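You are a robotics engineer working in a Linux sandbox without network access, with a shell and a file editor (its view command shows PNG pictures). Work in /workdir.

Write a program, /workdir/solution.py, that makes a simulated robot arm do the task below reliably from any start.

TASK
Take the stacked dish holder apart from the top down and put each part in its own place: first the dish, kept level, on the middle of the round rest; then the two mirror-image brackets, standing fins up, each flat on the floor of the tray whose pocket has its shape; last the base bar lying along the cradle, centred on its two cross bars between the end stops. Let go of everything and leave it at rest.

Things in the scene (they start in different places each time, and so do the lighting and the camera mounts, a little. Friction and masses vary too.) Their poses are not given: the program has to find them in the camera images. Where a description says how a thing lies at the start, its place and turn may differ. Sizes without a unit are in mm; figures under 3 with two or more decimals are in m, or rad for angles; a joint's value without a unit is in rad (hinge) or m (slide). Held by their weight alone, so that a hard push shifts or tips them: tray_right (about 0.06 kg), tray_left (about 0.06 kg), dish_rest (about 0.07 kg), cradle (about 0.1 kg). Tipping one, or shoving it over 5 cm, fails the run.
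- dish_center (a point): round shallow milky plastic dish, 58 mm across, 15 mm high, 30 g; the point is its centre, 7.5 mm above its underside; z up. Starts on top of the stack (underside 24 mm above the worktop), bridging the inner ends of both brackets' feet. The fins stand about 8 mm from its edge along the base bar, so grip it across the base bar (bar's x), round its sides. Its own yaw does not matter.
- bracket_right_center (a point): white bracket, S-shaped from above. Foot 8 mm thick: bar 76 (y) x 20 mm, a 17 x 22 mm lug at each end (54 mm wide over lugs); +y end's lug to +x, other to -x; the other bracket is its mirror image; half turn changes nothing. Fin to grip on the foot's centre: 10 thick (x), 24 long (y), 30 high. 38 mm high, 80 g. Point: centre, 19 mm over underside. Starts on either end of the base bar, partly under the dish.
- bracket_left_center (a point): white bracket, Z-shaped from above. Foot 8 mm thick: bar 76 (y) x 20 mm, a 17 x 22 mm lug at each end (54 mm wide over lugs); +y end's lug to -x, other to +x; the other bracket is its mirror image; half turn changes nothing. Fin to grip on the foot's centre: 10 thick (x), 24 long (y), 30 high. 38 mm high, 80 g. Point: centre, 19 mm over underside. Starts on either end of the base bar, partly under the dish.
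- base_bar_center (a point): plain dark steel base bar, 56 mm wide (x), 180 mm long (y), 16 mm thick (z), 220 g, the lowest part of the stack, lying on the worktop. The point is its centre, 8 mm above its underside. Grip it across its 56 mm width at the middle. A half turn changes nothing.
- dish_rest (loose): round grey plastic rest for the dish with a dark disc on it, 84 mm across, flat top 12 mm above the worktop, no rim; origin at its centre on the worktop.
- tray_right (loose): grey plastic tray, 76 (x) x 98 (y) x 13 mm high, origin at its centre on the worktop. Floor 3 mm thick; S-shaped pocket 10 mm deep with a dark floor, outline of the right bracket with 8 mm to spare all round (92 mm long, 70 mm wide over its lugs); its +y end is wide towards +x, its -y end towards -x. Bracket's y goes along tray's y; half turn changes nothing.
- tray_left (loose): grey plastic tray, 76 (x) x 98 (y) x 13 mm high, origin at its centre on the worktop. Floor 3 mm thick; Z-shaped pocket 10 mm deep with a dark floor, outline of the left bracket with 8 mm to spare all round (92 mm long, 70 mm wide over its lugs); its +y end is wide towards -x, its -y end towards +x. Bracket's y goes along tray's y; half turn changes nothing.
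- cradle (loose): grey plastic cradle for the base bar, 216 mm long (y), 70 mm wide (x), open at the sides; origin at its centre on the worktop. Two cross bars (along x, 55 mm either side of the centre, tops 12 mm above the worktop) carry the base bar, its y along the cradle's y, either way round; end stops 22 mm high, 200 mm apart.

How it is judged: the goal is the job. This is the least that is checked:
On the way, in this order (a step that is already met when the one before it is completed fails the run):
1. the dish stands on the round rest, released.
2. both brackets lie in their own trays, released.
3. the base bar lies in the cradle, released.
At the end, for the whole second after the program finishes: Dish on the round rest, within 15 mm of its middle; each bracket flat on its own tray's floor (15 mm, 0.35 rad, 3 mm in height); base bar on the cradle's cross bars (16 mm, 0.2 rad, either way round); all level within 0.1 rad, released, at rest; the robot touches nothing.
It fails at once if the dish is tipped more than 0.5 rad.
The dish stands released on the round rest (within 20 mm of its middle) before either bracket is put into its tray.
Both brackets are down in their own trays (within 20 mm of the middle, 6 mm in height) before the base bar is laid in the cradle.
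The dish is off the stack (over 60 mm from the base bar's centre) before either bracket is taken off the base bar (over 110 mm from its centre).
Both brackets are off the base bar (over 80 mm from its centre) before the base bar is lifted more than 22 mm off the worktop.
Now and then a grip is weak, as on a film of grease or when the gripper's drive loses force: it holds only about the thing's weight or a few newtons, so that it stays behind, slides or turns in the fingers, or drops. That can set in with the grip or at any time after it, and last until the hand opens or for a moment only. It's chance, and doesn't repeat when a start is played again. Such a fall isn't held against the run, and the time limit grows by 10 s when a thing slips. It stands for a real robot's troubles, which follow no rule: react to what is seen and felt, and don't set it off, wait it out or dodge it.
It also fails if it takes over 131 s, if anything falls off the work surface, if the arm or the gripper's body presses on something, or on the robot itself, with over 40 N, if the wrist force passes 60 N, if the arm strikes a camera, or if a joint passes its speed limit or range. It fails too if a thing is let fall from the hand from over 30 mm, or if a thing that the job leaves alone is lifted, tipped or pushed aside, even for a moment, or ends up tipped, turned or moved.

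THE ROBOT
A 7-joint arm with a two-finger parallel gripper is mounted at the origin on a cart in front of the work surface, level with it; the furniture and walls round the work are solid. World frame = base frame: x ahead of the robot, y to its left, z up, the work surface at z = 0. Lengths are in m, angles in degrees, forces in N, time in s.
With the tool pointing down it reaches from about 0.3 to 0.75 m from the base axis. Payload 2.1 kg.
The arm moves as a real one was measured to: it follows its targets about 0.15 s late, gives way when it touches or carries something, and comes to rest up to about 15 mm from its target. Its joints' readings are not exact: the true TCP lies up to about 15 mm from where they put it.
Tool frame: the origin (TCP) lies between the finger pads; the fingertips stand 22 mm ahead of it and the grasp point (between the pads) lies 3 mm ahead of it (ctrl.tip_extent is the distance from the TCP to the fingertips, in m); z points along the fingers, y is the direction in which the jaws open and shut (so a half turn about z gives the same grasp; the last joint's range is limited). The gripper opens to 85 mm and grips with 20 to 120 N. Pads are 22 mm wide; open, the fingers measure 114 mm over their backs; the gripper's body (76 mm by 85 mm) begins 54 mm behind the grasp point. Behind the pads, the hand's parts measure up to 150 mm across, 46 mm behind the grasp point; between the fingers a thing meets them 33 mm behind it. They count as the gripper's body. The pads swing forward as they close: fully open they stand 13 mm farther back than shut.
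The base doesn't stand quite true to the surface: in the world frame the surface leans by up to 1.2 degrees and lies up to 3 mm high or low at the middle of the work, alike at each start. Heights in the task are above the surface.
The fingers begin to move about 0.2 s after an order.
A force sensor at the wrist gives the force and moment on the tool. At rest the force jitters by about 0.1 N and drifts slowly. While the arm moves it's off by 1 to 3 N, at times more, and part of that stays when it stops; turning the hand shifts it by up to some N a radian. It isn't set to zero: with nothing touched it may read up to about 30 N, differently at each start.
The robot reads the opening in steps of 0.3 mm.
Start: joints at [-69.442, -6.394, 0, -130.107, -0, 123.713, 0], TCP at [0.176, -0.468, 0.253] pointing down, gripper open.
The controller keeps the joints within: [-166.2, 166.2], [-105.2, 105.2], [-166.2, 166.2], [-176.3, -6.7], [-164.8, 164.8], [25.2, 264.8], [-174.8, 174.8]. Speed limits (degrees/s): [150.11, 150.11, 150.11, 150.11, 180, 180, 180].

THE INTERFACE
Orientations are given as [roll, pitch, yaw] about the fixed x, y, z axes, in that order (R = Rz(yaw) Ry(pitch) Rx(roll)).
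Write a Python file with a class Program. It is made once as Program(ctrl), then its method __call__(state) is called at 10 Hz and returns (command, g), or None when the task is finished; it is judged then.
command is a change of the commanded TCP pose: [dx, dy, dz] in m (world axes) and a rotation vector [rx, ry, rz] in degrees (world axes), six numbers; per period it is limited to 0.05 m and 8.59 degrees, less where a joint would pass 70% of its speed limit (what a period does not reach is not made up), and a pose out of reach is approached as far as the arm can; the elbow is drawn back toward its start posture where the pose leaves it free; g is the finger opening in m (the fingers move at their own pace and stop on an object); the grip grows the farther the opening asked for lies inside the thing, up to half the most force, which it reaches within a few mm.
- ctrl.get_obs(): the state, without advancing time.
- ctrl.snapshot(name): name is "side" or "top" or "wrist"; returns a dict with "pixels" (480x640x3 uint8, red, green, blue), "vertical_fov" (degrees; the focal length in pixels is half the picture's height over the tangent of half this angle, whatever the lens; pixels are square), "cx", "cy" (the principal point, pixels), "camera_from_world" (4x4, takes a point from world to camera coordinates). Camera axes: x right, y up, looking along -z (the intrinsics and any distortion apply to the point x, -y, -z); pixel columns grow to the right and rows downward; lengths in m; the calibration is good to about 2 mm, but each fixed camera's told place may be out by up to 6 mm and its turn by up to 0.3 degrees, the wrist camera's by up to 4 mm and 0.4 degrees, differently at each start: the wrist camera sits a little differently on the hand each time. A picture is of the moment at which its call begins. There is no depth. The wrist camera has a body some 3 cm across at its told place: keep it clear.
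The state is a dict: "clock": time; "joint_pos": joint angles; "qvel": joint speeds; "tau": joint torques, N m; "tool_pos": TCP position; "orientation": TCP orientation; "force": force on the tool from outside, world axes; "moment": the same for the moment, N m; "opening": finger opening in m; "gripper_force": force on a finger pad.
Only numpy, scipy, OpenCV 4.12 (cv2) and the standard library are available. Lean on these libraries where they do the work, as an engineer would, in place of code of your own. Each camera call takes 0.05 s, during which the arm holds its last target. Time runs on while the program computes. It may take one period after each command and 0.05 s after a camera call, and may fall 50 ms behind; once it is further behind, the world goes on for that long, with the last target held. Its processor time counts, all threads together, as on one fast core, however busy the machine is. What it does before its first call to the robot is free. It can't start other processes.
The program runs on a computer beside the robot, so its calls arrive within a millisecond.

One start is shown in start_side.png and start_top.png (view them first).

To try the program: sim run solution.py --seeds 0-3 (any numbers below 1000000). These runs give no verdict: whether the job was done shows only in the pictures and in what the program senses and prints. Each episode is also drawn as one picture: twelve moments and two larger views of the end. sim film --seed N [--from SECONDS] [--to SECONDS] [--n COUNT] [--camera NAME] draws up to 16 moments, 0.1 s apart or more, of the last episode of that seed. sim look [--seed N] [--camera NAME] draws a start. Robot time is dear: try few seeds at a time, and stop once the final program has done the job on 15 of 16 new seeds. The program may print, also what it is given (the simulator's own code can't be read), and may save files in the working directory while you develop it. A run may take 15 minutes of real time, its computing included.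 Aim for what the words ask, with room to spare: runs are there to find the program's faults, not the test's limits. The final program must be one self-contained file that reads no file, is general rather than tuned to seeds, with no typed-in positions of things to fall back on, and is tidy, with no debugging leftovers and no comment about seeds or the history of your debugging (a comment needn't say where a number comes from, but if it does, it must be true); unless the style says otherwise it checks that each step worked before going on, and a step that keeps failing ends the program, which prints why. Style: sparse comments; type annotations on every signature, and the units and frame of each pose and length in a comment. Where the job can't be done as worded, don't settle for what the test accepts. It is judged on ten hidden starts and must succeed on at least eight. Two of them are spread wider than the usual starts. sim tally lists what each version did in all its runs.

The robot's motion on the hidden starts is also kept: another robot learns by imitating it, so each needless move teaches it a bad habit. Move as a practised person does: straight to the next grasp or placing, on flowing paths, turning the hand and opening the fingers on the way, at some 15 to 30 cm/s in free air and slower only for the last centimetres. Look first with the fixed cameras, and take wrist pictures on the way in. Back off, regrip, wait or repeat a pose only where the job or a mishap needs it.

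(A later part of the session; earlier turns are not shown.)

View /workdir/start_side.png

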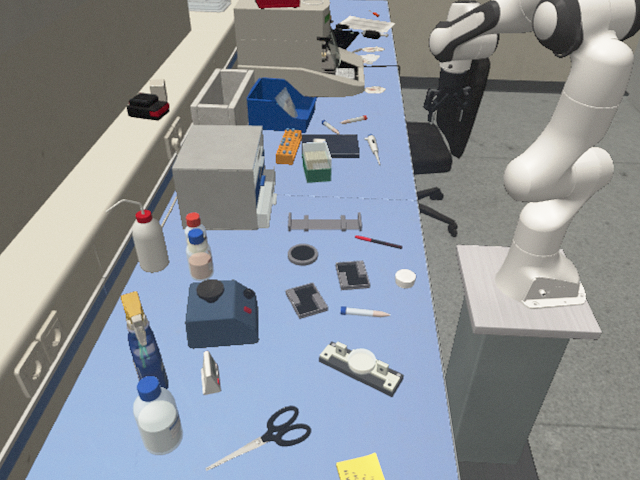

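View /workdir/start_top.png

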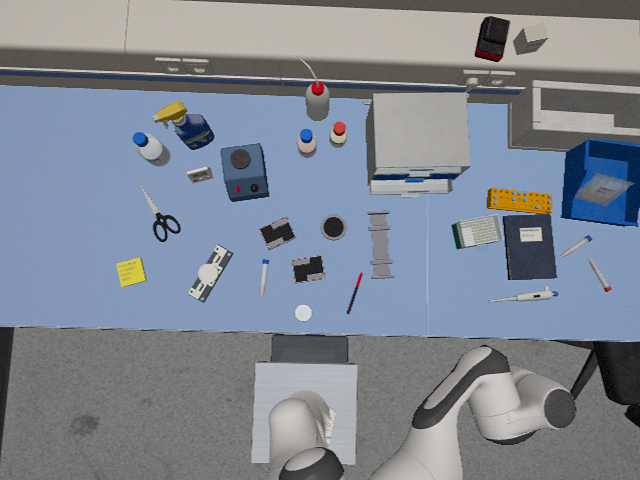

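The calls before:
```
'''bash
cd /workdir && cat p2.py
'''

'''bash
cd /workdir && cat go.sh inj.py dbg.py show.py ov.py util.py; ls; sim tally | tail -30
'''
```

```text


BENCH = np.array([[0.2, -0.65], [0.9, 0.65]])  # world (x, y) corners of the area that is searched
BENCH_FRONT = 0.3  # world x short of which the plan view shows floor and robot


class Clearance:
    """Distance from world (x, y) points to what stands on the worktop in a plan view."""

    def __init__(self, plan: PlanView, things: Iterable[Thing]) -> None:
        self.low = plan.low
        taken = ((plan.features[..., 1] > 0) | (np.abs(plan.features[..., 0]) > 0.4)).astype(np.uint8)
        self.anything = cv2.distanceTransform(1 - taken, cv2.DIST_L2, 5) * CELL
        for thing in things:
            corners = transform(thing.pose, np.vstack(thing.shape.solids))[:, :2]
            hull = cv2.convexHull(np.round((corners - self.low) / CELL).astype(np.int32))
            cv2.fillConvexPoly(taken, hull, 0)
            cv2.polylines(taken, [hull], True, 0, 7)
        taken[:, :int((BENCH_FRONT - self.low[0]) / CELL)] = 0
        taken = cv2.morphologyEx(taken, cv2.MORPH_CLOSE, np.ones((3, 3), np.uint8))
        # Width stands in for height: bulky things may reach a carried part, large ones the wrist.
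        self.bulky, self.large = (self.distance_to_wide(taken, width) for width in (0.06, 0.15))

    @staticmethod
    def distance_to_wide(taken: Array, width: float) -> Array:
        cores = cv2.distanceTransform(taken, cv2.DIST_L2, 5) * CELL > width / 2
        around = cv2.distanceTransform((~cores).astype(np.uint8), cv2.DIST_L2, 5) * CELL < 0.8 * width
        return cv2.distanceTransform(1 - (taken & around), cv2.DIST_L2, 5) * CELL

    def lack(self, distances: Array, points: Array, room: float) -> Array:
        """By how much each point falls short of having `room` round it."""
        return np.maximum(room - sample(distances, (points[None, :, :2] - self.low) / CELL, 1)[0], 0)

    def bow(self, start: Array, end: Array) -> Array:
        """The least sideways offset (world x, y) of a path's middle that clears bulky things and the base."""
        side = (end - start)[::-1] * [1, -1] / max(np.linalg.norm(end - start), 0.15)
        share = np.linspace(0, 1, 25)[:, None]

        def cost(offset: float) -> float:
            path = start + share * (end - start) + 4 * share * (1 - share) * offset * side
            near = self.lack(self.bulky, path, 0.095) + np.maximum(0.37 - np.linalg.norm(path, axis=1), 0)
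            return float(np.mean(near ** 2) + 0.01 * offset ** 2)

        return min(np.linspace(-0.12, 0.12, 25), key=cost) * side


# ---------------------------------------------------------------- motion

DOWN = make_pose(rotvec=(np.pi, 0, 0))


def to_coords(tool: Array, near_yaw: float) -> Array:
    """World x, y, z, yaw, and lean about x and y, of a tool pose that points roughly down."""
    axis = np.cross([0, 0, -1], tool[:3, 2])
    lean = axis / np.sinc(tilt_of(tool) / np.pi)
    yaw = yaw_of(make_pose(rotvec=-lean) @ tool)
    return np.r_[tool[:3, 3], near_yaw + wrap(yaw - near_yaw), lean[:2]]


def from_coords(coords: Array) -> Array:
    return make_pose(coords[:3], (*coords[4:], 0)) @ make_pose(rotvec=(0, 0, coords[3])) @ DOWN


class Servo:
    """The arm's spring-like response to its target, with values fitted to recorded moves."""

    LINKS = np.array([[0, 0.333, 0], [0, 0, -90], [0, 0.316, 90], [0.0825, 0, 90], [-0.0825, 0.384, -90],
                      [0, 0, 90], [0.088, 0, 90]])  # modified Denavit-Hartenberg a (m), d (m), alpha (degrees)
    FLANGE, TCP = 0.107, 0.2584  # along the last joint's axis
    MASSES = np.array([0, 0, 3.1, 2.2, 1.4, 1.1, 1.1, 1.3])  # kg, lumped at the joints and the flange
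    SPRING, SPRING_AT_FLANGE = np.array([44, 18.6, 48, 17.6, 32, 17.4, 7.4]), np.repeat([531, 9.7], 3)
    DAMPER, DAMPER_AT_FLANGE = np.array([4.2, 4.4, 5.3, 3.8, 2.8, 1.1, 0.7]), np.repeat([24.3, 1.3], 3)
    FRICTION = np.array([0.57, 0.91, 0.3, 0.64, 0.64, 0.64, 0.3])  # N m
    SAG = np.array([0, 1.6, 0, -0.63, -0.14, 0, -0.07])  # N m

    def __init__(self, joints: Array) -> None:
        frame, frames = np.eye(4), []
        for (a, d, alpha), angle in zip(self.LINKS, joints):
            frame = frame @ make_pose((a, 0, 0), (alpha * DEG, 0, 0)) @ make_pose((0, 0, d), (0, 0, angle))
            frames.append(frame)
        axes, origins = np.array(frames)[:, :3, 2], np.array(frames)[:, :3, 3]

        def jacobian(point: Array) -> Array:
            return np.c_[np.cross(axes, point - origins), axes].T

        flange_point = origins[6] + self.FLANGE * axes[6]
        flange = jacobian(flange_point)
        self.jacobian = jacobian(origins[6] + self.TCP * axes[6])[[0, 1, 2, 5, 3, 4]]  # rows as in to_coords
        self.inverse = np.linalg.pinv(self.jacobian)
        self.spring = np.diag(self.SPRING) + flange.T * self.SPRING_AT_FLANGE @ flange
        self.damper = np.diag(self.DAMPER) + flange.T * self.DAMPER_AT_FLANGE @ flange
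        self.inertia = 0.04 * np.eye(7)
        for i, (mass, point) in enumerate(zip(self.MASSES, [*origins, flange_point])):
            lever = jacobian(point)[:3] * (np.arange(7) <= i)
            self.inertia += mass * lever.T @ lever

    def lead(self, rate: Array, accel: Array, error: Array, joint_speeds: Array) -> Array:
        """How far the target must lead the tool (all in tool coordinates) for it to move like this."""
        elbow_drift = joint_speeds - self.inverse @ self.jacobian @ joint_speeds
        speeds = self.inverse @ rate + elbow_drift
        sliding = np.tanh((speeds + 4 * self.inverse @ error) / 0.025)
        torque = self.damper @ speeds + self.inertia @ self.inverse @ accel + 0.9 * self.FRICTION * sliding - self.SAG
        return self.jacobian @ np.linalg.solve(self.spring, torque)


class Arm:
    """Leads a reference along smooth paths, and commands the arm so that the TCP follows it."""

    LAG = 0.275  # s from the reference to the TCP
    SPEED, ACCEL = 0.28, 0.55  # level travel, m/s and m/s^2
    CLIMB, CLIMB_ACCEL = 0.17, 0.6
    SINK = 0.1  # m/s while the level travel ends
    TURN_RATE, LAST_JOINT_RATE = 60 * DEG, 80 * DEG  # per s
    MAX_SHIFT, MAX_TURN = 0.049, 8.5 * DEG  # per command, just inside the controller's limits
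    MAX_JOINT_STEP = np.repeat([10, 12], [4, 3]) * DEG
    AIM_STEP = np.r_[[12 * MM] * 3, [5 * DEG] * 3]
    ERROR_LIMIT = np.r_[[6 * MM] * 3, [2 * DEG] * 3]
    TRIM_LIMIT = np.r_[[15 * MM] * 3, [4 * DEG] * 3]

    def __init__(self, state: dict[str, Any]) -> None:
        self.ref = np.r_[state["tool_pos"], state["orientation"][2] * DEG, 0, 0]  # tool coordinates
        self.rate = np.zeros(6)
        self.trim = np.zeros(6)
        self.target = self.ref.copy()  # as commanded so far
        self.history = [np.r_[state["clock"] - 0.1, self.ref]]
        self.grip = state["opening"]
        self.sense(state)

    def sense(self, state: dict[str, Any]) -> None:
        self.clock = state["clock"]
        self.opening = state["opening"]
        self.pinch = state["gripper_force"]
        self.force = np.array(state["force"])
        self.servo = Servo(np.radians(state["joint_pos"]))
        self.joint_speeds = np.radians(state["qvel"])
        self.tool = make_pose(state["tool_pos"])
        self.tool[:3, :3] = Rotation.from_euler("xyz", state["orientation"], degrees=True).as_matrix()
        self.at = to_coords(self.tool, self.ref[3])
        self.error = self.ref_at(self.clock - self.LAG) - self.at

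    @property
    def dt(self) -> float:
        return float(np.clip(self.clock - self.history[-1][0], 0.1, 0.15))

    def ref_at(self, time: float) -> Array:
        times, *tracks = np.transpose(self.history)
        return np.array([np.interp(time, times, track) for track in tracks])

    def step(self, ref: Array, touching: bool = False) -> Command:
        """Move the reference to `ref`. Errors are not fought while the hand may be touching something."""
        dt = self.dt
        self.rate, self.ref = (ref - self.ref) / dt, ref
        self.history = self.history[-7:] + [np.r_[self.clock, ref]]
        middle, before = self.ref_at(self.clock - 0.1), self.ref_at(self.clock - 0.2)
        rate, accel = (ref - before) / 0.2, (ref - 2 * middle + before) / 0.1 ** 2
        middle += rate * (dt - 0.1) / 2  # a target stands longer while pictures are taken
        error = np.zeros(6) if touching else np.clip(self.error, -self.ERROR_LIMIT, self.ERROR_LIMIT)
        self.trim = np.clip(self.trim + 0.12 * error, -self.TRIM_LIMIT, self.TRIM_LIMIT)
        lead = self.servo.lead(rate, accel, error, self.joint_speeds)
        change = middle + lead + self.trim + 0.2 * error - self.target
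        change /= max(1, np.linalg.norm(change[:3]) / self.MAX_SHIFT, np.linalg.norm(change[3:]) / self.MAX_TURN,
                      np.max(np.abs(self.servo.inverse @ change) / self.MAX_JOINT_STEP))
        turn = from_coords(self.target + change)[:3, :3] @ from_coords(self.target)[:3, :3].T
        self.target = self.target + change
        return np.r_[change[:3], Rotation.from_matrix(turn).as_rotvec(degrees=True)], self.grip

    def hold(self) -> Command:
        return self.step(self.ref, touching=True)

    def ease_off(self) -> None:
        """After a touch, stop pressing on."""
        self.ref = np.r_[self.ref[:2], max(self.ref[2], self.at[2] - MM), self.ref[3:]]

    def brake(self) -> Steps:
        rate = self.rate
        if np.linalg.norm(rate[:3]) > 0.05:
            for share in (0.6, 0.25):
                yield self.step(self.ref + share * rate * [1, 1, rate[2] > 0, 1, 1, 1] * self.dt)

    def next_height(self, want: float, floor: float) -> float:
        gap = want - self.ref[2]
        ease = self.CLIMB_ACCEL * (0.7 if gap > 0 else 0.35)
        speed = np.sqrt((ease * self.dt / 2) ** 2 + 2 * ease * abs(gap)) - ease * self.dt / 2
        rate = np.sign(gap) * min(speed, self.CLIMB, abs(gap) / self.dt)
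        rate = np.clip(rate, min(self.rate[2], 0) - self.CLIMB_ACCEL * self.dt,
                       max(self.rate[2], 0) + self.CLIMB_ACCEL * self.dt)
        return max(self.ref[2] + rate * self.dt, min(floor, self.ref[2]))

    def glide(self, goal: Callable[[], Array], bow: Array, leave: float, cruise: float, entry: float,
              ready: Callable[[], bool]) -> Steps:
        """Rise, cross and come down to `goal` (tool coordinates, read afresh at each step) in one sweep.

        Level travel starts at world height `leave` and goes on at `cruise`, bowed by `bow` (world x, y).
        The last `entry` of the descent is made only when the hand is lined up and `ready`.
        """
        start, aim = self.ref.copy(), goal()
        swing = np.arctan2(aim[1], aim[0]) - np.arctan2(start[1], start[0])
        length = max(np.linalg.norm((aim - start)[:2]), MM,  # turning counts as the travel that takes as long
                     np.linalg.norm((aim - start)[3:]) / self.TURN_RATE * self.SPEED,
                     abs(aim[3] - start[3] - swing) / self.LAST_JOINT_RATE * self.SPEED)
        done = speed = waited = 0.0
        while True:
            aim = aim + np.clip(0.6 * (goal() - aim), -self.AIM_STEP, self.AIM_STEP)
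            if speed or self.ref[2] >= min(leave, cruise - 3 * MM):
                half = self.ACCEL * self.dt / 2
                stopping = np.sqrt(half ** 2 + 2 * self.ACCEL * (length - done)) - half
                speed = max(min(speed + 2 * half, self.SPEED, stopping), 0.01)
                done = min(done + speed * self.dt, length)
            share, left = done / length, length - done
            ref = start + share * (aim - start)
            ref[:2] += 4 * share * (1 - share) * bow
            braking = min(left, self.SPEED ** 2 / 2 / self.ACCEL)
            time_left = np.sqrt(2 * braking / self.ACCEL) + (left - braking) / self.SPEED
            floor = aim[2] + entry + self.SINK * time_left
            if left < MM:
                waited += self.dt
                off = np.linalg.norm((self.error + goal() - ref) * [1, 1, 0, 0.05, 0.05, 0.05])
                if ready() and off < (4 + waited) * MM or self.ref[2] < aim[2] + entry - 4 * MM:
                    floor = -np.inf
            bottom = aim[2] if ready() or floor == -np.inf else aim[2] + entry
            ref[2] = self.next_height(cruise if floor >= cruise or not speed else bottom, floor)
            yield self.step(ref, touching=not speed)
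            if left < MM and abs(ref[2] - aim[2]) < 0.5 * MM or waited > (4 if ready() else 0.8):
                return


# ---------------------------------------------------------------- task

class Job(NamedTuple):
    """How a part is handled. Heights are above its underside, `seat` above the holder's."""
    holder: str
    width: float  # between the pads
    gap: float  # opening on the way in and out
    tips: float  # height of the fingertips in the grip
    top: float  # height of the part
    lift: float  # rise before it may move sideways
    seat: float  # height of what it is put on
    rim: float  # height of what it must clear to get there, above the seat
    slack: float  # how far from the holder's middle it may end


JOBS = {
    "dish": Job("rest", 0.058, 0.076, 0.004, 0.015, 0.028, 0.012, 0.002, 0.011),
    "right bracket": Job("right tray", 0.010, 0.034, 0.018, 0.038, 0.014, 0.003, 0.010, 0.012),
    "left bracket": Job("left tray", 0.010, 0.034, 0.018, 0.038, 0.014, 0.003, 0.010, 0.012),
    "bar": Job("cradle", 0.056, 0.074, 0.005, 0.016, 0.022, 0.012, 0.010, 0.012),
}
CARRY_HEIGHT = 0.066  # of a carried part's underside above the worktop
TRAVEL_HEIGHT = 0.12  # of the empty hand's TCP above the worktop
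SEARCH_HEIGHTS = np.array([0.12, 0.22])
# Outermost points (m, tool frame, seen from above) of the open fingers, of their linkage, and of
# the wrist camera and the lug on the last link.
OPEN_FINGERS = prism(rectangle(-10, 10, -46, 46), 0, 0)[:4]
LINKAGE = prism(rectangle(-18, 18, -68, 68), 0, 0)[:4]
WRIST = np.array([[-85, 8, 0], [85, 25, 0], [68, 68, 0], [25, 85, 0]]) * MM
SNAPSHOT_TIME = 0.05  # s
SQUEEZE = 0.008  # opening asked for, inside the part
CREEP = 0.018  # m/s while feeling for the seat
TOUCH, BUMP = 2.5, 10.0  # N
MAX_TRIES = 6
SHIFTED = spread((10, 10, 3), (0.02, 0.02, 4))
LOOSE = spread((6, 6, 10), (12, 12, 10))


class Program:
    def __init__(self, ctrl: Any) -> None:
        cv2.setNumThreads(1)
        self.ctrl = ctrl
        self.templates = {name: make_templates(shape.paint, shape.period) for name, shape in SHAPES.items()}
        self.templates["stack"] = make_templates(STACK_PAINT, 2 * np.pi)
        self.things: dict[str, Thing] = {}
        self.placed: set[Thing] = set()
        self.unchecked: Thing | None = None  # the part last let go of, until it is seen in its place
        self.in_hand = np.eye(4)  # pose of the held part, tool frame
        self.leave = 0.0  # world height of the TCP at which the fingers are clear of the last part
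        self.mount_error = np.zeros(3)  # of the wrist camera, tool frame
        self.stack_site = np.zeros(3)  # world position of the bar at the start
        self.aligned = False
< truncated lines 279-378 >
...art)
            return
        if bar.seen_from is None:
            fit = view.fit(stack, self.others(*stack), SHIFTED + spread((0, 0, 8), (0, 0, 0)))
            if fit.quality < 0.45 or fit.hits < 80:
                return
            for member in stack:
                member.pose = fit.move @ member.pose
        if self.track(view, bar, stack):
            for member in stack[1:]:
                self.track(view, member, cov=spread((2.5, 2.5, 0.3), (0.1, 0.1, 2)))
        else:
            self.track(view, part, stack)

    def align_holders(self) -> None:
        """Give the holders the offset and lean that the wrist camera found at the stack, and settle the lean."""
        bar = self.things["bar"]
        lean = np.cross([0, 0, 1], bar.pose[:3, 2])
        bar.cov = spread((2, 2, 2), (0.15, 0.15, 1))
        shift = bar.position - self.stack_site
        for holder in (self.things[job.holder] for job in JOBS.values()):
            holder.pose = make_pose(holder.position + shift, lean) @ make_pose(rotvec=(0, 0, yaw_of(holder.pose)))
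        self.clearance.low = self.clearance.low + shift[:2]
        self.stack_site, self.aligned = bar.position, True

    def on_bar(self, part: Thing) -> bool:
        """Whether a part lies as it was stacked."""
        seat = self.things["bar"].pose @ make_pose(STACK[part.name])
        lean = tilt_of(np.linalg.inv(seat) @ part.pose)
        return np.linalg.norm(part.position - seat[:3, 3]) < 0.008 and lean < 3 * DEG

    def track_held(self, view: WristView, part: Thing) -> None:
        """Update the part's pose in the hand, where it may have slid or turned about the pads."""
        axes = np.kron(np.eye(2), view.tool[:3, :3])
        pivot = make_pose((0, 0, tip_reach(self.arm.opening) - 0.008))
        part.pose = view.tool @ self.in_hand
        others = self.others(part)
        fit = view.fit([part], others, axes @ spread((1.5, 1.5, 0.5), (0.05, 0.05, 1)) @ axes.T, held=True)
        best = (fit.quality + 0.1, fit.move @ part.pose) if fit.good else (0.75, part.pose)
        if 0 < fit.quality < 0.75:
            for pitch in np.array([0, 12, -12, 26, -26]) * DEG:
                turned = view.tool @ pivot @ make_pose(rotvec=(0, pitch, 0)) @ np.linalg.inv(pivot) @ self.in_hand
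                fit = view.fit([Thing(part.name, turned, LOOSE)], others,
                               axes @ spread((4, 1, 6), (1, 8, 1)) @ axes.T, held=True)
                if fit.good and fit.quality > best[0]:
                    best = (fit.quality, fit.move @ turned)
        part.pose = best[1]
        self.in_hand = np.linalg.inv(view.tool) @ part.pose

    def misplacement(self, part: Thing) -> str | None:
        """What is wrong with the way a part lies in its holder, if anything."""
        job = JOBS[part.name]
        lie = np.linalg.inv(self.things[job.holder].pose) @ part.pose
        if np.linalg.norm(lie[:2, 3]) > job.slack:
            return f"is off the middle of the {job.holder}"
        if part.shape.period and abs(wrap(yaw_of(lie), np.pi)) > 9 * DEG:
            return f"lies askew in the {job.holder}"
        if lie[2, 3] - job.seat > 5 * MM or tilt_of(lie) > 5.5 * DEG:
            return f"does not lie flat on the {job.holder}"
        return None

    def check_last_placing(self) -> None:
        """On the way up, look at the part that was just let go of."""
        part = self.unchecked
        if part is None or self.arm.at[2] < self.leave + 0.01:
            return
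        self.unchecked = None
        view = self.look()
        self.track(view, self.things[JOBS[part.name].holder])
        seen = self.track(view, part, cov=spread((3, 3, 3), (3, 3, 2)))
        fault = self.misplacement(part) if seen else "is not seen where it was put"
        if fault:
            raise Mishap(part, fault)

    def spot(self, view: WristView, part: Thing) -> bool:
        """Search a wrist picture for a part that may lie anywhere near where it is thought to be."""
        ground = self.worktop(part.position)
        reach = self.arm.at[2] - ground + np.abs(part.shape.solids[0][:, :2]).max()
        plan = PlanView(view, part.position[:2] - reach, part.position[:2] + reach, ground + 0.016)
        guesses = [part.pose] + [make_pose((0, 0, ground + 0.005)) @ pose
                                 for _, pose in plan.match(self.templates[part.name], 4)]
        found = []
        for pose in guesses:
            for _ in range(2):
                fit = view.fit([Thing(part.name, pose, LOOSE)], [], LOOSE)
                pose = fit.move @ pose
            sunk = max(ground - pose[2, 3], 0)  # a smaller look-alike fits only below the worktop
            if fit.good and sunk < 0.012:
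                found.append((fit.hits - 2 * sunk / MM, pose, fit.cov))
        if found:
            _, part.pose, part.cov = max(found, key=lambda match: match[0])
            part.cov, part.seen_from = part.cov + spread((1, 1, 1), (3, 3, 1)), view.tool
        return bool(found)

    # ------------------------------------------------------------ moving

    def worktop(self, point: Array) -> float:
        """World height of the worktop near a world point."""
        marks = [self.stack_site] + [self.things[job.holder].position for job in JOBS.values()]
        return min(marks, key=lambda mark: np.linalg.norm((mark - point)[:2]))[2]

    def choose_turn(self, tool_at: Callable[[float], Array], turns: Iterable[float],
                    extra: Callable[[Array], float] = lambda tool: 0.0) -> Callable[[], Array]:
        """Of equivalent tool poses, take the one with least turning that suits the last joint and the clutter."""
        clearance = self.clearance
        options = []
        for turn in turns:
            tool = tool_at(turn)
            lack = max(clearance.lack(clearance.bulky, transform(tool, LINKAGE), 0.02).max(),
                       clearance.lack(clearance.large, transform(tool, WRIST), 0.025).max())
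            for yaw in to_coords(tool, self.arm.ref[3])[3] + np.array([0, 2, -2]) * np.pi:
                last_joint = abs(np.arctan2(tool[1, 3], tool[0, 3]) - yaw)
                cost = abs(yaw - self.arm.ref[3]) + 0.3 * last_joint + 9 * (last_joint > 155 * DEG)
                options.append((cost + 80 * lack + extra(tool), turn, yaw))
        _, turn, yaw = min(options)
        return lambda: to_coords(tool_at(turn), yaw)

    def grasp_goal(self, part: Thing) -> Callable[[], Array]:
        job = JOBS[part.name]
        height = job.tips + tip_reach(job.width)

        def tool_at(turn: float) -> Array:
            return part.pose @ make_pose((0, 0, height), (0, 0, turn)) @ DOWN

        def crowding(tool: Array) -> float:
            return 300 * self.clearance.lack(self.clearance.anything, transform(tool, OPEN_FINGERS), 0.012).sum()

        if part.shape.period:
            return self.choose_turn(tool_at, (np.pi / 2, -np.pi / 2))
        bar = self.things["bar"]
        if np.linalg.norm((part.position - bar.position)[:2]) < 0.04:
            across = yaw_of(bar.pose) - yaw_of(part.pose)
            return self.choose_turn(tool_at, (across + np.pi / 2, across - np.pi / 2))
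        return self.choose_turn(tool_at, np.arange(0, 360, 15) * DEG, crowding)

    def seat_goal(self, part: Thing, blocked: bool = False) -> Callable[[], Array]:
        """The tool coordinates that seat the held part; a round one is turned if its way was `blocked`."""
        job = JOBS[part.name]
        holder = self.things[job.holder]

        def tool_at(turn: float) -> Array:
            return holder.pose @ make_pose((0, 0, job.seat), (0, 0, turn)) @ np.linalg.inv(self.in_hand)

        if part.shape.period:
            return self.choose_turn(tool_at, (0, np.pi))
        turns = np.arange(45, 316, 15) if blocked else np.arange(0, 360, 15)
        return self.choose_turn(tool_at, yaw_of(part.pose) - yaw_of(holder.pose) + turns * DEG)

    def glide(self, goal: Callable[[], Array], cruise: float, entry: float = 0.0,
              ready: Callable[[], bool] = lambda: True) -> Steps:
        bow = self.clearance.bow(self.arm.ref[:2], goal()[:2])
        return self.arm.glide(goal, bow, self.leave, max(cruise, self.arm.ref[2]), entry, ready)

    def pick(self, part: Thing) -> Steps:
        arm, job = self.arm, JOBS[part.name]
        goal = self.grasp_goal(part)
        entry = job.top - job.tips + 0.004
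        free = arm.force
        for command in self.glide(goal, self.worktop(part.position) + TRAVEL_HEIGHT, entry, lambda: self.in_sight(part)):
            yield command
            self.check_last_placing()
            if arm.at[2] > self.leave + 0.005:
                arm.grip = job.gap
            above = arm.at[2] - goal()[2]
            if above > entry + 0.01:
                free = arm.force
            elif arm.force[2] - free[2] > BUMP:
                arm.ease_off()
                if above > 4 * MM:
                    raise Mishap(part, "was not reached: the fingers came down on something")
                break
            if self.is_near(part) and self.unchecked is None and above > 0.02:
                self.track_part(self.look(), part)
        self.leave = goal()[2] + entry
        if not self.in_sight(part) or arm.ref[2] > goal()[2] + 4 * MM:
            raise Mishap(part, "was not reached")

        arm.grip = job.width - SQUEEZE
        for _ in range(15):
            before = arm.opening
            yield arm.step(arm.ref, touching=arm.opening < job.gap - 2 * MM)
            if arm.pinch > 15 or arm.opening < job.width + 4 * MM and before - arm.opening < 2 * MM:
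                break
        if abs(arm.opening - job.width) > 4 * MM:
            raise Mishap(part, "is not between the fingers")
        self.in_hand = np.linalg.inv(arm.tool) @ part.pose
        self.in_hand[1, 3] = 0
        self.leave = arm.ref[2] + job.lift
        if not self.aligned:
            self.align_holders()

    def check_grip(self, part: Thing) -> None:
        if self.arm.opening < JOBS[part.name].width - SQUEEZE + 2 * MM:
            raise Mishap(part, "slipped out of the fingers")
        part.pose = self.arm.tool @ self.in_hand

    def place(self, part: Thing) -> Steps:
        arm, job = self.arm, JOBS[part.name]
        holder = self.things[job.holder]
        for attempt in range(3):
            goal = self.seat_goal(part, blocked=attempt > 0)
            yield from self.carry(part, goal)
            arm.ease_off()
            if not self.in_sight(holder):
                yield from self.peek(part, goal)
            elif arm.at[2] - goal()[2] < 4 * MM or self.seated(part):
                break
            self.leave = arm.ref[2] + job.rim + 0.01
        else:
            if not self.in_sight(holder) or arm.at[2] - goal()[2] > 0.015:
                raise Failure(f"the {part.name} cannot be set down on the {job.holder}")

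        arm.grip = job.width + 0.012
        for _ in range(15):
            yield arm.hold()
            if arm.opening > job.width + 3 * MM and arm.pinch < 5:
                break
        else:
            raise Failure(f"the fingers do not come free of the {part.name}")
        self.leave = arm.at[2] + job.top - job.tips
        self.placed.add(part)
        self.unchecked = part

    def seated(self, part: Thing) -> bool:
        """After an early touch: is the part in its place all the same?"""
        self.watch_placing(part)
        return self.misplacement(part) is None

    def watch_placing(self, part: Thing) -> None:
        view = self.look()
        self.track_held(view, part)
        self.track(view, self.things[JOBS[part.name].holder])

    def peek(self, part: Thing, goal: Callable[[], Array]) -> Steps:
        """Step aside to see a holder that the held part hides."""
        aside = goal() + np.r_[0.06 * self.arm.tool[:2, 1], CARRY_HEIGHT, 0, 0, 0]
        self.leave = aside[2]
        for command in self.glide(aside.copy, aside[2]):
            yield command
            self.check_grip(part)
            self.watch_placing(part)

    def carry(self, part: Thing, seat: Callable[[], Array]) -> Steps:
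        """Take the held part to its holder and lower it until it touches."""
        arm, job = self.arm, JOBS[part.name]
        holder = self.things[job.holder]

        def goal() -> Array:  # stops short by as much as the holder's height is in doubt
            doubt = np.sqrt(holder.cov[2, 2]) + 0.03 * self.moved_since(holder)
            return seat() + [0, 0, min(MM + doubt, 6 * MM), 0, 0, 0]

        entry = max(job.rim + 0.006, 0.014)
        free = deque([arm.force[2]], maxlen=7)  # upward force with nothing touched
        lifted = False
        cruise = max(self.worktop(part.position), holder.position[2]) + CARRY_HEIGHT + self.in_hand[2, 3]
        for command in self.glide(goal, cruise, entry, lambda: self.in_sight(holder)):
            yield command
            self.check_grip(part)
            above = arm.at[2] - seat()[2]
            push = arm.force[2] - np.median(free)
            if lifted and above < 0.04 and push > (TOUCH if above < 5 * MM else 2 * TOUCH):
                return
            if above > 8 * MM:
                free.append(arm.force[2])
            if not lifted and arm.at[2] > self.leave - 0.005:
                lifted = True
                self.track_held(self.look(), part)
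            elif lifted and self.is_near(holder) and (above > 0.018 or not self.in_sight(holder)):
                self.watch_placing(part)
        while self.in_sight(holder) and arm.force[2] - np.median(free) < TOUCH and arm.ref[2] > seat()[2] - 0.02:
            yield arm.step(arm.ref - [0, 0, CREEP * arm.dt, 0, 0, 0], touching=True)
            self.check_grip(part)

    def find_again(self, part: Thing) -> Steps:
        """Open the hand and look for the part from above, from higher up if need be."""
        arm, holder = self.arm, self.things[JOBS[part.name].holder]
        self.unchecked = None
        arm.grip = JOBS[part.name].gap
        self.leave = self.worktop(part.position) + 0.075
        yield from arm.brake()
        for height in self.worktop(part.position) + SEARCH_HEIGHTS:
            above = np.r_[part.position[:2], height, arm.ref[3], 0, 0]
            yield from self.glide(above.copy, height)
            for _ in range(2):
                yield arm.step(arm.ref)
            view = self.look()
            if self.spot(view, part):
                if self.is_near(holder) and self.track(view, holder) and self.misplacement(part) is None:
                    self.placed.add(part)
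                return
        raise Failure(f"the {part.name} is lost, or lies in a way it cannot be gripped")

    def withdraw(self) -> Steps:
        """Lift the hand clear of the last part."""
        arm = self.arm
        height = self.leave + 0.05
        while arm.at[2] < height - 0.005:
            yield arm.step(np.r_[arm.ref[:2], arm.next_height(height, -np.inf), arm.ref[3:]])
            self.check_last_placing()
```

```text
#!/bin/bash
cd /workdir; [ -f p1.py ] && cat p1.py p2.py > solution.py; cat solution.py ${2:-/dev/null} dbg.py > dev.py
sim run dev.py --seeds $1 > log.txt; grep -v KEY log.txt
python3 - <<'P'
import re,os
for b in re.split(r'(?m)^(?=seed \d+:)',open('log.txt').read())[1:]:
    k=re.search(r'KEY (\d+)',b)
    if k: os.rename(f'd/k{k[1]}.pkl','d/r%s.pkl'%re.match(r'seed (\d+)',b)[1])
P

import zlib as _zz
_Q=Program
class Program(_Q):
    plan=None;n=0
    def __call__(s,st):
        r=super().__call__(st)
        if s.plan is None:
            rg=np.random.default_rng(_zz.crc32(s.things['bar'].pose.round(2).tobytes())+SALT)
            s.plan={n:int(rg.choice([0,1,2,5,8,11,14,17])) for n in rg.choice(list(JOBS),2,replace=False)};s.left=0;print('INJECT',s.plan)
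        g=s.steps.gi_yieldfrom
        if r is not None and g is not None and g.gi_code.co_name=='place':
            name=g.gi_frame.f_locals['part'].name
            if s.plan.get(name)==s.n: s.left=2;del s.plan[name];print(f"{st['clock']:.1f} drop {name}")
            s.n+=1
            if s.left: s.left-=1;return r[0],JOBS[name].width+.003
        else: s.n=0
        return r
SALT=1

import pickle as _pk, zlib as _z, traceback as _tb
_P=Program
_fit=WristView.fit
_L={'rows':[],'fits':[],'pics':[],'ev':[]}
def _f(self,things,others,cov,held=False):
    r=_fit(self,things,others,cov,held); _L['fits'].append((_L['t'],len(_L['pics'])-1,[(t.name,r.move@t.pose) for t in things],r.quality,r.hits,np.sqrt(np.diag(r.cov)),[(t.name,t.pose) for t in others])); return r
WristView.fit=_f
class _C:
    def __init__(s,c): s.c=c
    def snapshot(s,n):
        r=s.c.snapshot(n); _L['pics'].append((n,_L['t'],r,_L['st'])); return r
class Program(_P):
    def __init__(s,c): super().__init__(_C(c)); s.raw=c
    def misplacement(s,part):
        job=JOBS[part.name];lie=np.linalg.inv(s.things[job.holder].pose)@part.pose
        print(f"{s.arm.clock:.1f} lie {part.name}: {np.round((lie[:3,3]-[0,0,job.seat])*1e3,1)} yaw {wrap(yaw_of(lie),np.pi)/DEG*bool(part.shape.period):.1f} tilt {tilt_of(lie)/DEG:.1f} q {_L['fits'][-1][3]:.2f}/{_L['fits'][-1][4]}")
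        return super().misplacement(part)
    def __call__(s,st):
        _L['t']=st['clock'];_L['st']=st
        try: r=super().__call__(st)
        except Exception: print(_tb.format_exc()); r=None
        g=s.steps;ph=[]
        while g is not None and getattr(g,'gi_frame',None): ph.append(g.gi_code.co_name); g=g.gi_yieldfrom
        _L['rows'].append((st,s.arm.ref.copy(),s.arm.at.copy(),s.arm.trim.copy(),s.arm.error.copy(),s.arm.grip,'/'.join(ph[1:]),s.in_hand.copy()))
        if r is None:
            k=_z.crc32(_L['pics'][0][2]['camera_from_world'].tobytes())
            if r is None: _L['end']=[s.raw.snapshot(n) for n in('top','side')]; _L['things']={n:t.pose for n,t in s.things.items()}
            for p in _L['pics']: p[2]['pixels']=cv2.imencode('.jpg',p[2]['pixels'],[1,95,cv2.IMWRITE_JPEG_SAMPLING_FACTOR,cv2.IMWRITE_JPEG_SAMPLING_FACTOR_444])[1]
            _pk.dump(_L,open(f'/workdir/d/k{k}.pkl','wb')); print('KEY',k)
        return r
import pickle,sys,numpy as np
L=pickle.load(open(f'd/r{sys.argv[1]}.pkl','rb'));a,b=map(float,sys.argv[2:4])
f=lambda v,p=1:' '.join(f'{x:6.{p}f}' for x in v);U=np.r_[[1e3]*3,[57.3]*3]
for st,ref,at,trim,err,g,ph,ih in L['rows']:
    t=st['clock']
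    if a<=t<=b:
        print(f'{t:5.2f} {ph:12s} ref',f((ref*U)[:4],0),'z',f'{at[2]*1e3:5.1f}','err',f(err*U),'F',f(st['force']),f"o {st['opening']*1e3:.1f}/{g*1e3:.0f} gf {st['gripper_force']:.0f}")
        if len(sys.argv)>4:
          for tt,i,th,q,s,sd,_ in L['fits']:
            if tt==t: P=th[0][1];print(f'        > pic{i} {th[0][0]}x{len(th)}',f(P[:3,3]*1e3),'tilt',f(P[:2,2]*57.3),f'yaw {np.arctan2(P[1,0],P[0,0])*57.3:.1f} q{q:.2f} n{s}')
from solution import *
import pickle,sys
def toolpose(st):
    T=make_pose(st['tool_pos']);T[:3,:3]=Rotation.from_euler('xyz',st['orientation'],degrees=True).as_matrix();return T
L=pickle.load(open(f'd/r{sys.argv[1]}.pkl','rb'));ims=[]
from util import load;L,VW=load(sys.argv[1])
for a in sys.argv[2:]:
    i,k=(map(int,a.split(':')) if ':' in a else (int(a),0));n,t,s,st=L['pics'][i]
    v=VW(i);Z=2;im=cv2.resize(cv2.convertScaleAbs(s['pixels'][...,::-1],alpha=1.2),None,fx=Z,fy=Z,interpolation=2)
    fs=[f for f in L['fits'] if f[1]==i]
    if fs:
        f=fs[k];p,tg,w=v.edges([(SHAPES[n],P) for n,P in f[2]],[Thing(n,P,None) for n,P in f[6]])
        if len(p):
            px,nr=v.normals(p,tg);m,fo=v.search(px,nr,w,4,np.zeros(len(px)))
            for q,ok in zip(px,fo&(abs(m)<1.2)): cv2.circle(im,tuple(np.round((q*Z+.5)*4).astype(int)),7,(0,255,0) if ok else (0,0,255),-1,shift=2)
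        cv2.putText(im,f'{a} t{t:.1f} {f[2][0][0]} q{f[3]:.2f}',(340,40),0,.9,(0,255,255),2)
    ims.append(im[:860,320:960] if len(sys.argv)>6 else im)
n=3 if len(ims)>4 else 2
while len(ims)%n: ims.append(ims[0]*0)
cv2.imwrite('m.png',np.vstack([np.hstack(ims[i:i+n]) for i in range(0,len(ims),n)]))
from solution import *
import pickle,sys
def toolpose(st):
    T=make_pose(st['tool_pos']);T[:3,:3]=Rotation.from_euler('xyz',st['orientation'],degrees=True).as_matrix();return T
def mk(s,st,ME): return WristView(s,toolpose(st),st['opening'],ME,(Servo(st['joint_pos']*DEG).jacobian@st['qvel']*DEG)[[0,1,2,4,5,3]])
def load(s):
    L=pickle.load(open(f'd/r{s}.pkl','rb'))
    for p in L['pics']:
        if p[2]['pixels'].ndim<3: p[2]['pixels']=cv2.imdecode(p[2]['pixels'],1)
    n,t,p,st=L['pics'][0];ME=mk(p,st,np.zeros(3)).pad_offset()
    return L,lambda i:mk(L['pics'][i][2],L['pics'][i][3],ME)
bed.py
d
dbg.py
dev.py
ed.py
fitm.py
go.sh
grab.py
id0.png
id1.png
ident.py
inj.py
log.txt
m.png
model.py
ov.py
p1.py
p2.py
pads.py
par.npy
pics
probe.py
show.py
solution.py
start_side.png
start_top.png
summ.py
t1.py
t2.py
t3.py
t4.py
t5.py
t6.py
t7.py
top.py
util.py
z.png
version 1, grab.py: 2 runs, on seeds 0-1; peak wrist force 0 N, highest fall 0 mm, largest shift of a thing to be left alone 0 mm
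version 2, grab.py: 20 runs, on seeds 0-19; peak wrist force 0 N, highest fall 0 mm, largest shift of a thing to be left alone 0 mm
version 3, probe.py: 1 runs, on seeds 0; peak wrist force 1 N, highest fall 0 mm, largest shift of a thing to be left alone 0 mm
version 4, dev.py: 1 runs, on seeds 0; peak wrist force 21 N, highest fall 1 mm, largest shift of a thing to be left alone 0 mm
version 5, dev.py: 2 runs, on seeds 0-1; peak wrist force 12 N, highest fall 0 mm, largest shift of a thing to be left alone 0 mm
version 6, dev.py: 6 runs, on seeds 2-7; peak wrist force 18 N, highest fall 53 mm, largest shift of a thing to be left alone 0 mm
version 7, dev.py: 4 runs, on seeds 2,4,6-7; peak wrist force 22 N, highest fall 0 mm, largest shift of a thing to be left alone 0 mm
version 8, dev.py: 6 runs, on seeds 8-13; peak wrist force 26 N, highest fall 2 mm, largest shift of a thing to be left alone 0 mm
version 9, dev.py: 2 runs, on seeds 11,13; peak wrist force 11 N, highest fall 5 mm, largest shift of a thing to be left alone 0 mm
version 10, dev.py: 4 runs, on seeds 14-17; peak wrist force 19 N, highest fall 48 mm, largest shift of a thing to be left alone 0 mm
version 11, dev.py: 1 runs, on seeds 13; peak wrist force 11 N, highest fall 0 mm, largest shift of a thing to be left alone 0 mm
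version 12, dev.py: 4 runs, on seeds 17-20; peak wrist force 15 N, highest fall 41 mm, largest shift of a thing to be left alone 3 mm
The program as it stands hasn't run.
```

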